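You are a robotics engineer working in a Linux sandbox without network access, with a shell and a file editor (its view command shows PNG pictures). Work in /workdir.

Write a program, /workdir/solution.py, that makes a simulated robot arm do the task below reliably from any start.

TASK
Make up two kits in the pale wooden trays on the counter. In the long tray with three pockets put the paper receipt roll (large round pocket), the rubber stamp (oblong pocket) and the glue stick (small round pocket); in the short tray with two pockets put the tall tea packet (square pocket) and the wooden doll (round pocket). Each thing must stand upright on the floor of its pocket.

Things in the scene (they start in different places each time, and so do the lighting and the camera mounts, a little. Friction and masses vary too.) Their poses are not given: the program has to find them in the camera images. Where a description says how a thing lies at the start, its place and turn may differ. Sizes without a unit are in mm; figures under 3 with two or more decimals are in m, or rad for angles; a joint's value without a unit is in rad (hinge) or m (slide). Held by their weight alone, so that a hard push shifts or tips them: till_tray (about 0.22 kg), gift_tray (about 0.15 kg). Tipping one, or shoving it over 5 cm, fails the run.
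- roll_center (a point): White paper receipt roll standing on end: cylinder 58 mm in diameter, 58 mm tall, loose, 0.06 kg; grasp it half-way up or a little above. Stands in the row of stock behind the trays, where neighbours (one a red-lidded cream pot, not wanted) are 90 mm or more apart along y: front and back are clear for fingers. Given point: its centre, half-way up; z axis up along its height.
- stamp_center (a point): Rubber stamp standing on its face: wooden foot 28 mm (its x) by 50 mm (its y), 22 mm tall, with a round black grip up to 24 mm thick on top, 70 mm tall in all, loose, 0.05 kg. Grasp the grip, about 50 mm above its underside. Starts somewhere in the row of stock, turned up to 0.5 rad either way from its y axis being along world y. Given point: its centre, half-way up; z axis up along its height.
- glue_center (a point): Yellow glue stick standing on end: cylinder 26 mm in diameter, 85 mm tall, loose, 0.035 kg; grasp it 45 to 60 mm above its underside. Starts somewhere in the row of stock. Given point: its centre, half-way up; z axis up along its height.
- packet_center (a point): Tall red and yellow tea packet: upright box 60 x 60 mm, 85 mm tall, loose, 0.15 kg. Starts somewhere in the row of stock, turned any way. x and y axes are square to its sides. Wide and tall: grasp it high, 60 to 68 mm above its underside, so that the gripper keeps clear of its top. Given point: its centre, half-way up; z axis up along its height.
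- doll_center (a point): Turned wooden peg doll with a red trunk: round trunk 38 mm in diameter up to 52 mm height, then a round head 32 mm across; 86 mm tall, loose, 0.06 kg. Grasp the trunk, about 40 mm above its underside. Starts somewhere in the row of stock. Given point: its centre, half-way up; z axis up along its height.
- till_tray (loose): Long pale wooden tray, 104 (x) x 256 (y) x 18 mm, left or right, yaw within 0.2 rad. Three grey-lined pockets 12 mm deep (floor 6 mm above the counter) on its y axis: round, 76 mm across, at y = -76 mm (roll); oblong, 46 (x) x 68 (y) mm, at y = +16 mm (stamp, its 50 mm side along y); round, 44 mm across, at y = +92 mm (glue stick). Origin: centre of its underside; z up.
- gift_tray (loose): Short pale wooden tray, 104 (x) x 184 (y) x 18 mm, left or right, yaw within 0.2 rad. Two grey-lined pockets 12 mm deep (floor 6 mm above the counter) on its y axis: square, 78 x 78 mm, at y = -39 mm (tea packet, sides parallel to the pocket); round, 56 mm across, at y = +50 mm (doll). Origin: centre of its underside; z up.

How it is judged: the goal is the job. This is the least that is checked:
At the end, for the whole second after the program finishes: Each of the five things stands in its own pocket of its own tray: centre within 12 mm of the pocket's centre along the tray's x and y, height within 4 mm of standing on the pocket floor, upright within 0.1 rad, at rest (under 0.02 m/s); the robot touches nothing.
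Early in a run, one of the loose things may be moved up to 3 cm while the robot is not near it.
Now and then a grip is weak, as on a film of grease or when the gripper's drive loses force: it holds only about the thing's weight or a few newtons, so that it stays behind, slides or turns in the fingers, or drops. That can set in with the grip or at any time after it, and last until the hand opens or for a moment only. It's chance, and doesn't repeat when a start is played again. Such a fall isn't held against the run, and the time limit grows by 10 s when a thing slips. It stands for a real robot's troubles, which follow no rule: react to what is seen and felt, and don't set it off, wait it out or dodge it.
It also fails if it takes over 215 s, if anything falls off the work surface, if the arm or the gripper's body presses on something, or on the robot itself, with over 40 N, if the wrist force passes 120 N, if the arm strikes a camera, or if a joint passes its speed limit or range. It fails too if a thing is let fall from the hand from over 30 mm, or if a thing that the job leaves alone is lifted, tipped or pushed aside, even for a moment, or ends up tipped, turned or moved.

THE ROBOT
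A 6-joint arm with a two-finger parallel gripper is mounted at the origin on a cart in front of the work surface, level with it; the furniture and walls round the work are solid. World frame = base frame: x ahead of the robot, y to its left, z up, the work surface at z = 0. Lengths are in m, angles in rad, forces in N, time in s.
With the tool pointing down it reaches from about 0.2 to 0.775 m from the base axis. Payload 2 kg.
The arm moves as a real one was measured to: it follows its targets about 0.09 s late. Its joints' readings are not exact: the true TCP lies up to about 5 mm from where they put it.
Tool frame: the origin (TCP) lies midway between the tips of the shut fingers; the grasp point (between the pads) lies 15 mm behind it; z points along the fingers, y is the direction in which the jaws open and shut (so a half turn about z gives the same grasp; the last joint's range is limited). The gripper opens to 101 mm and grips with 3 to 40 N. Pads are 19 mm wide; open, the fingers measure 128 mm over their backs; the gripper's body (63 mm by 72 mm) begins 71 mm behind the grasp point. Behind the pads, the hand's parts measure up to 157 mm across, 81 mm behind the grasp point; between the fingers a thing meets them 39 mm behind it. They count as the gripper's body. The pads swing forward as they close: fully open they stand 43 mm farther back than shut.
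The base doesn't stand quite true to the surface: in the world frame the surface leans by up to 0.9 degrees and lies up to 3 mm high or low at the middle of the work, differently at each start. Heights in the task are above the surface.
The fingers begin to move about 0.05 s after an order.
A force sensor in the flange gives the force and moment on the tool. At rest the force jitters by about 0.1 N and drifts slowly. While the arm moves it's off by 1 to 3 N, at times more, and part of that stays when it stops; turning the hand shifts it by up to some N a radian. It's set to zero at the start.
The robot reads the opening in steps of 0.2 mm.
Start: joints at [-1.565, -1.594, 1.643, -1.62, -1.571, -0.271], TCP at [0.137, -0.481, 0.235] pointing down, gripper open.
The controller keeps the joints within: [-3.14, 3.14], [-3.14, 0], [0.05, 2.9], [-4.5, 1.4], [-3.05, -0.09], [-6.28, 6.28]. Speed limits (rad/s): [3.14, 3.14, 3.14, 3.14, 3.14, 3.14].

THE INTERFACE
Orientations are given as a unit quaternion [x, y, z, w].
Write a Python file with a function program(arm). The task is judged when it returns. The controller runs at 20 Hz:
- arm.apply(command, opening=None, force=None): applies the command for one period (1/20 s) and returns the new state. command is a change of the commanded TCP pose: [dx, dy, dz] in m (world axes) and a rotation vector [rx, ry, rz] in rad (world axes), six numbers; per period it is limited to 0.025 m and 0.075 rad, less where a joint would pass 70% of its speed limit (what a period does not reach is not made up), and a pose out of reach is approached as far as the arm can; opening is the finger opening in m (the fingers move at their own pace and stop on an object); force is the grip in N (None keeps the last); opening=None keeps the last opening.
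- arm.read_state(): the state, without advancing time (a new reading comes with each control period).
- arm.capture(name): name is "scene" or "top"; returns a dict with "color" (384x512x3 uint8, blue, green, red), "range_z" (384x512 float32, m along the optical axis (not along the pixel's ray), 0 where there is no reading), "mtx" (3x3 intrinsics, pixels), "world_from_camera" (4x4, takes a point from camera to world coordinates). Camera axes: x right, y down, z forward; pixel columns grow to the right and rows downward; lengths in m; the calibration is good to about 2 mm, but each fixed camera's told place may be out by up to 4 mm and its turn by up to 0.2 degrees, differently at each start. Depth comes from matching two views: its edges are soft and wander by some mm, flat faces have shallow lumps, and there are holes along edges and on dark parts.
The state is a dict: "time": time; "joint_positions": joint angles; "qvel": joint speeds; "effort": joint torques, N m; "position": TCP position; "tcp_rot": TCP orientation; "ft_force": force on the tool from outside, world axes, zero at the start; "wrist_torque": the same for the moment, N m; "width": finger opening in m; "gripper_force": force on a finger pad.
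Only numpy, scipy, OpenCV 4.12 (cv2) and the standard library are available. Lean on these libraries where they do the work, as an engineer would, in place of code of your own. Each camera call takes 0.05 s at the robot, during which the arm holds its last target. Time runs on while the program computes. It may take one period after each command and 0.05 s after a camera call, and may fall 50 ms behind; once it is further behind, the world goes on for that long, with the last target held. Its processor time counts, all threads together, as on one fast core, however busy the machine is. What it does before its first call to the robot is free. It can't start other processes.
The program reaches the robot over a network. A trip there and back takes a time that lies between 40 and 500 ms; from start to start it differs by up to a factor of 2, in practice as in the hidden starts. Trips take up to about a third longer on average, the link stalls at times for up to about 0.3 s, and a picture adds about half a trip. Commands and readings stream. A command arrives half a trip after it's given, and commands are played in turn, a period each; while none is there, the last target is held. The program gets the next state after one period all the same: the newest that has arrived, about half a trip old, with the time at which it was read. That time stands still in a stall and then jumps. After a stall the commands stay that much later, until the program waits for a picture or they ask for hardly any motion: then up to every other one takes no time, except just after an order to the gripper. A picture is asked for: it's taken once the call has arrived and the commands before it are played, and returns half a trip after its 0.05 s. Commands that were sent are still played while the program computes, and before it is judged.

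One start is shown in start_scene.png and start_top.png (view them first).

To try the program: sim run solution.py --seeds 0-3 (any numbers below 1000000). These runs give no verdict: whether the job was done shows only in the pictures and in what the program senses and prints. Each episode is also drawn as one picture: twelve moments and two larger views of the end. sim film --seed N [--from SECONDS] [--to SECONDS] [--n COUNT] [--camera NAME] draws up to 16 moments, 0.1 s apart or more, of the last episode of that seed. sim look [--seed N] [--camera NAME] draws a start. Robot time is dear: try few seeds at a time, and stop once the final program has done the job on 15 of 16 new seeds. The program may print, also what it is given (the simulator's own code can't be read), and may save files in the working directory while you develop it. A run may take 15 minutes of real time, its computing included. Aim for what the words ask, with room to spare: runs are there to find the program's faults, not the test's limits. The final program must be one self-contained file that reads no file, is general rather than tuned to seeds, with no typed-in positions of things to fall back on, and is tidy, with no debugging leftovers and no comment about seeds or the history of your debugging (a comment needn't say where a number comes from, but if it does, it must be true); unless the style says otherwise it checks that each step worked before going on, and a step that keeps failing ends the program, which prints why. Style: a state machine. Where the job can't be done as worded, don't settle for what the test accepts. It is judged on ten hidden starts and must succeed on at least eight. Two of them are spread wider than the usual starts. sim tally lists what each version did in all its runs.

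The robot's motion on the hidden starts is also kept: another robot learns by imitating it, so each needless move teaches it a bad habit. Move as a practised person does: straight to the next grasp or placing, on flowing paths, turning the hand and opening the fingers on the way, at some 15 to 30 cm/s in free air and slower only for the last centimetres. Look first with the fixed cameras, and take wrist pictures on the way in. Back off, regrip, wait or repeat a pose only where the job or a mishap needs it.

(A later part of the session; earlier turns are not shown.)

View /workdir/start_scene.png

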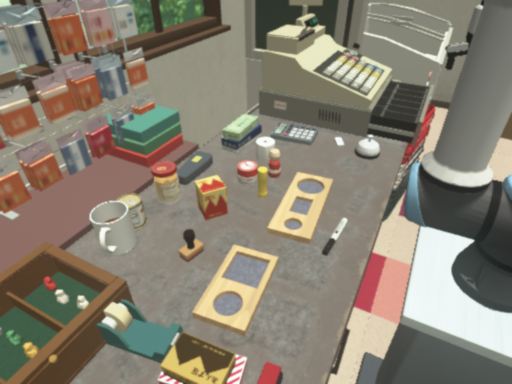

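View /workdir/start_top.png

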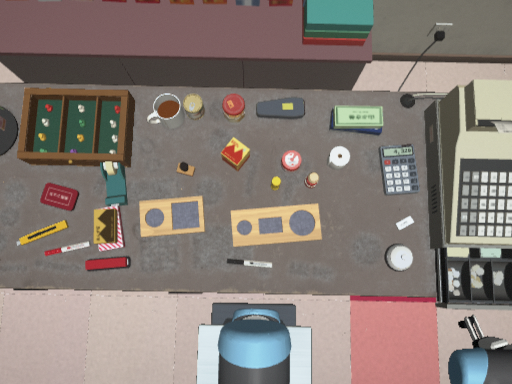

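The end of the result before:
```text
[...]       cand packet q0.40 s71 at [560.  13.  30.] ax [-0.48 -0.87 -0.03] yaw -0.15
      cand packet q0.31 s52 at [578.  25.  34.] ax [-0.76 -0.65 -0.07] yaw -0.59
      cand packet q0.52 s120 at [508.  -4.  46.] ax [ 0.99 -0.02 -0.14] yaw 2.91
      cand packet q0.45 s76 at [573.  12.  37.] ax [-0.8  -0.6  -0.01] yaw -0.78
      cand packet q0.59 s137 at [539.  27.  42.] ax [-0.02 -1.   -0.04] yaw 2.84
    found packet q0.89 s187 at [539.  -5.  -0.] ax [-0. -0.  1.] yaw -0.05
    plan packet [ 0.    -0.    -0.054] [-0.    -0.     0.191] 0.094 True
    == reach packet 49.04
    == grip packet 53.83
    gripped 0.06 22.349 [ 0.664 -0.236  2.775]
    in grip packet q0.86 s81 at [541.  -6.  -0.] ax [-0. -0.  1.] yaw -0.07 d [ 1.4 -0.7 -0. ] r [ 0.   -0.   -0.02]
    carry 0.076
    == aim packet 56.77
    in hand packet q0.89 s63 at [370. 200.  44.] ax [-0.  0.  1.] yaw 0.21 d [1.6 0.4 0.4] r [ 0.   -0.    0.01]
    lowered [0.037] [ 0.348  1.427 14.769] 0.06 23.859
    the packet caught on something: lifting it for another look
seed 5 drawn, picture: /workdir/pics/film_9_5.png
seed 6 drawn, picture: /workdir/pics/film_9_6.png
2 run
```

View /workdir/pics/film_9_5.png

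View /workdir/pics/film_9_6.png

```bash
cd /workdir; cat > t8.py <<'E'
from dv import *
import sys
a=Replay(sys.argv[1]);idx=list(map(int,sys.argv[2:]))
print([(i,e[2],round(e[1]['time'],1)) for i,e in enumerate(a.pics)])
cv2.imwrite('pics/z.png',np.hstack([cv2.resize(a.pics[i][3]['color'][80:330,90:420],None,fx=2.6,fy=2.6,interpolation=cv2.INTER_CUBIC) for i in idx]))
E
python3 t8.py data/r27703233.pkl 0 1
```

View /workdir/pics/z.png

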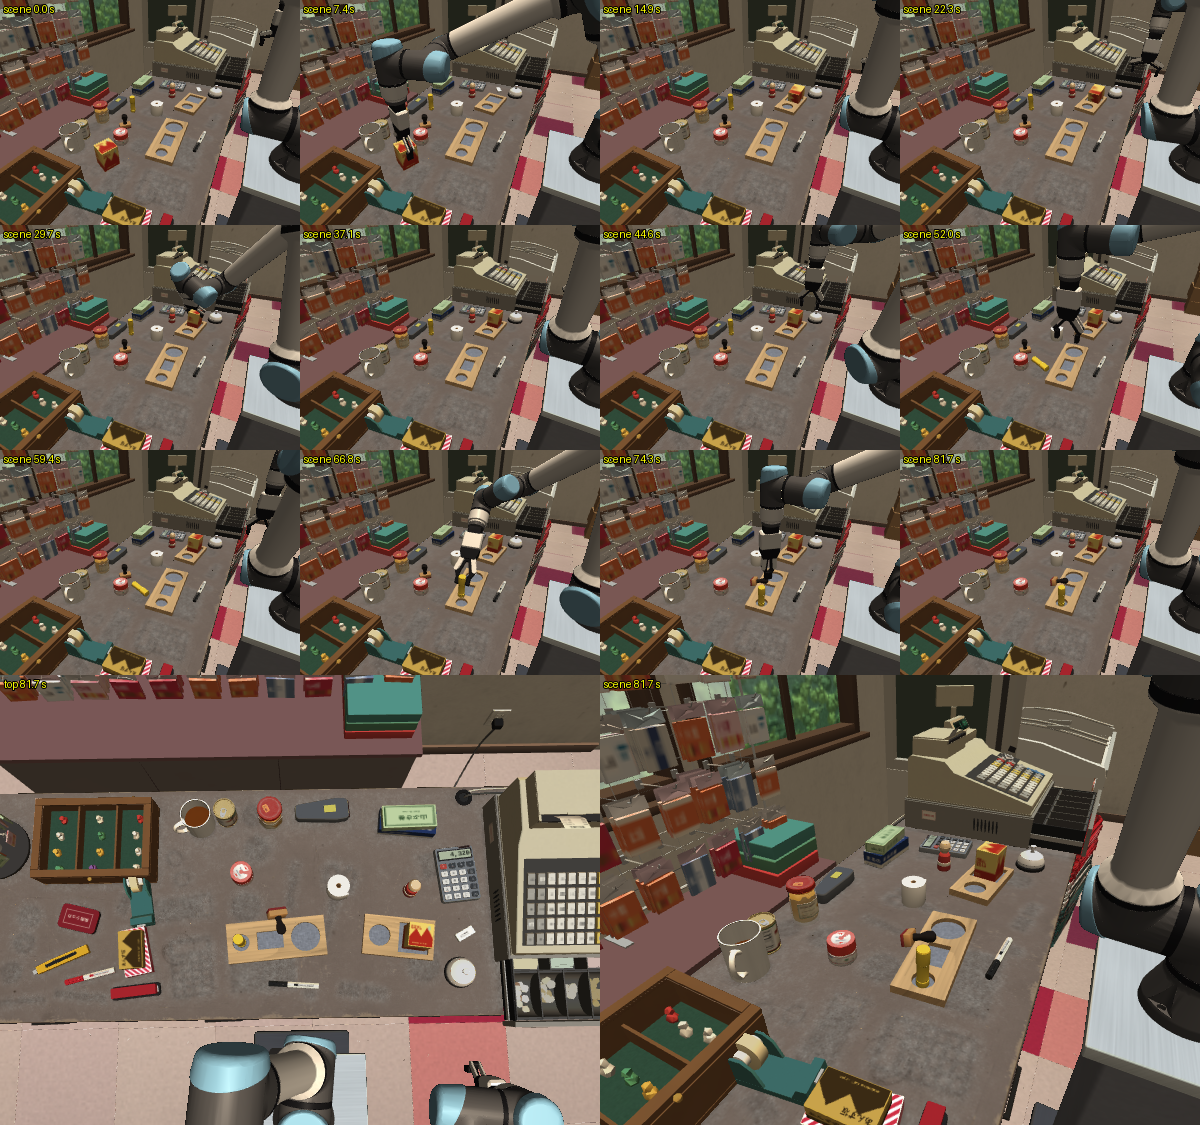

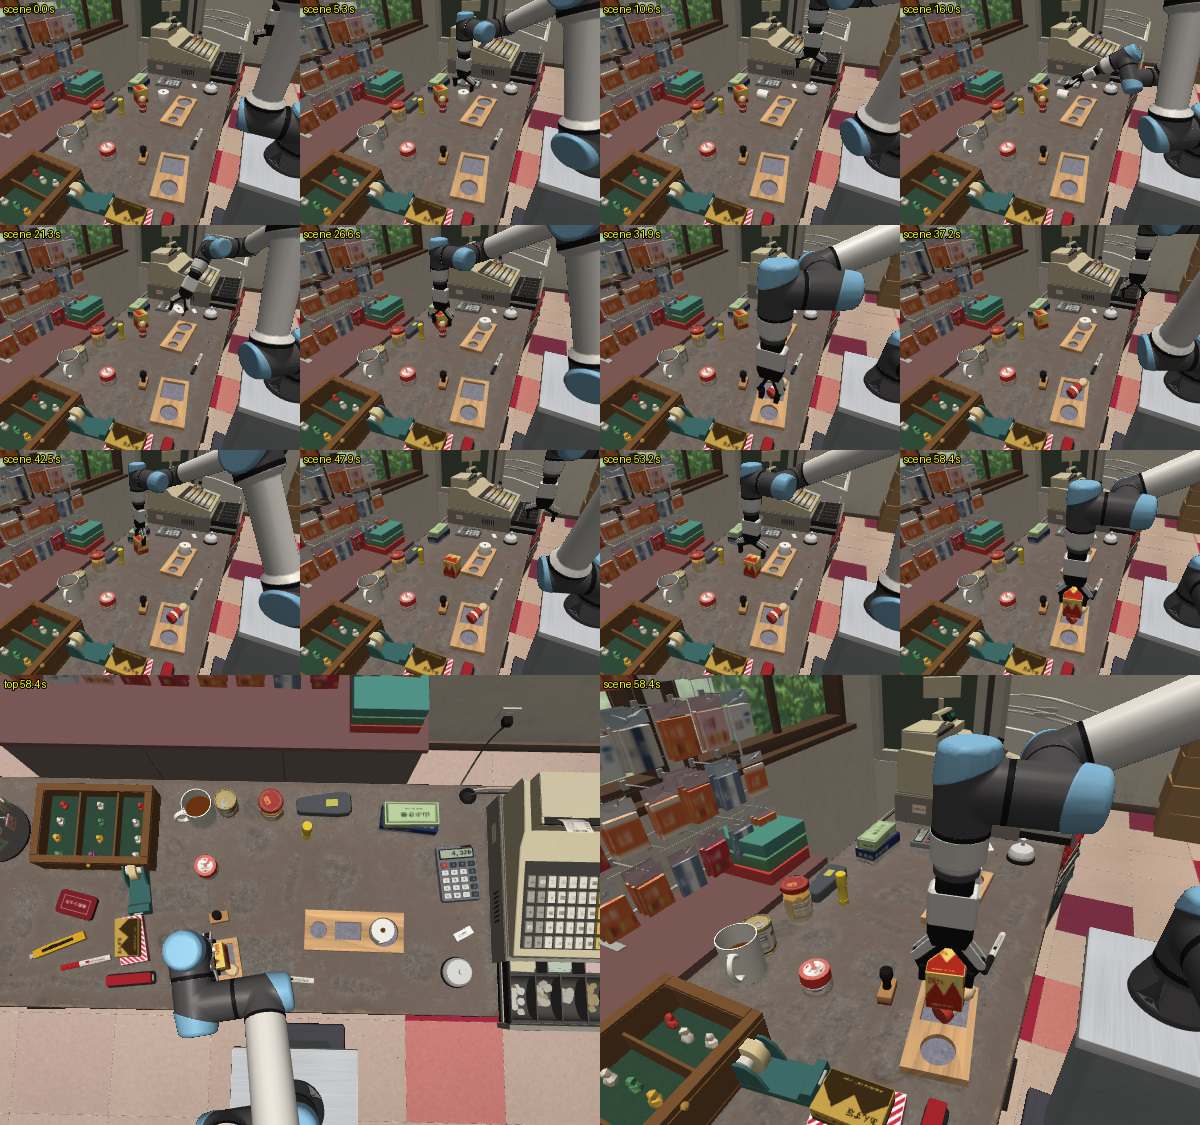

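```text
[(0, 'top', 0.4), (1, 'scene', 0.9), (2, 'scene', 5.8), (3, 'scene', 7.4), (4, 'scene', 11.7), (5, 'scene', 12.3), (6, 'top', 14.9), (7, 'scene', 15.5), (8, 'top', 18.2), (9, 'scene', 18.8), (10, 'top', 19.9), (11, 'scene', 20.5), (12, 'scene', 23.7), (13, 'scene', 25.4), (14, 'scene', 28.4), (15, 'top', 30.1), (16, 'top', 32.7), (17, 'scene', 33.3), (18, 'top', 34.6), (19, 'scene', 35.1), (20, 'top', 36.2), (21, 'scene', 36.8), (22, 'top', 38.0), (23, 'scene', 38.6), (24, 'top', 39.9), (25, 'scene', 40.5), (26, 'top', 41.7), (27, 'scene', 42.3), (28, 'scene', 46.6), (29, 'scene', 48.3), (30, 'scene', 51.1), (31, 'top', 54.7), (32, 'scene', 55.4), (33, 'top', 57.2), (34, 'scene', 57.8), (35, 'scene', 62.0), (36, 'scene', 63.5), (37, 'scene', 67.1), (38, 'top', 68.8), (39, 'scene', 72.0), (40, 'scene', 74.5), (41, 'top', 77.9), (42, 'scene', 78.4)]
```

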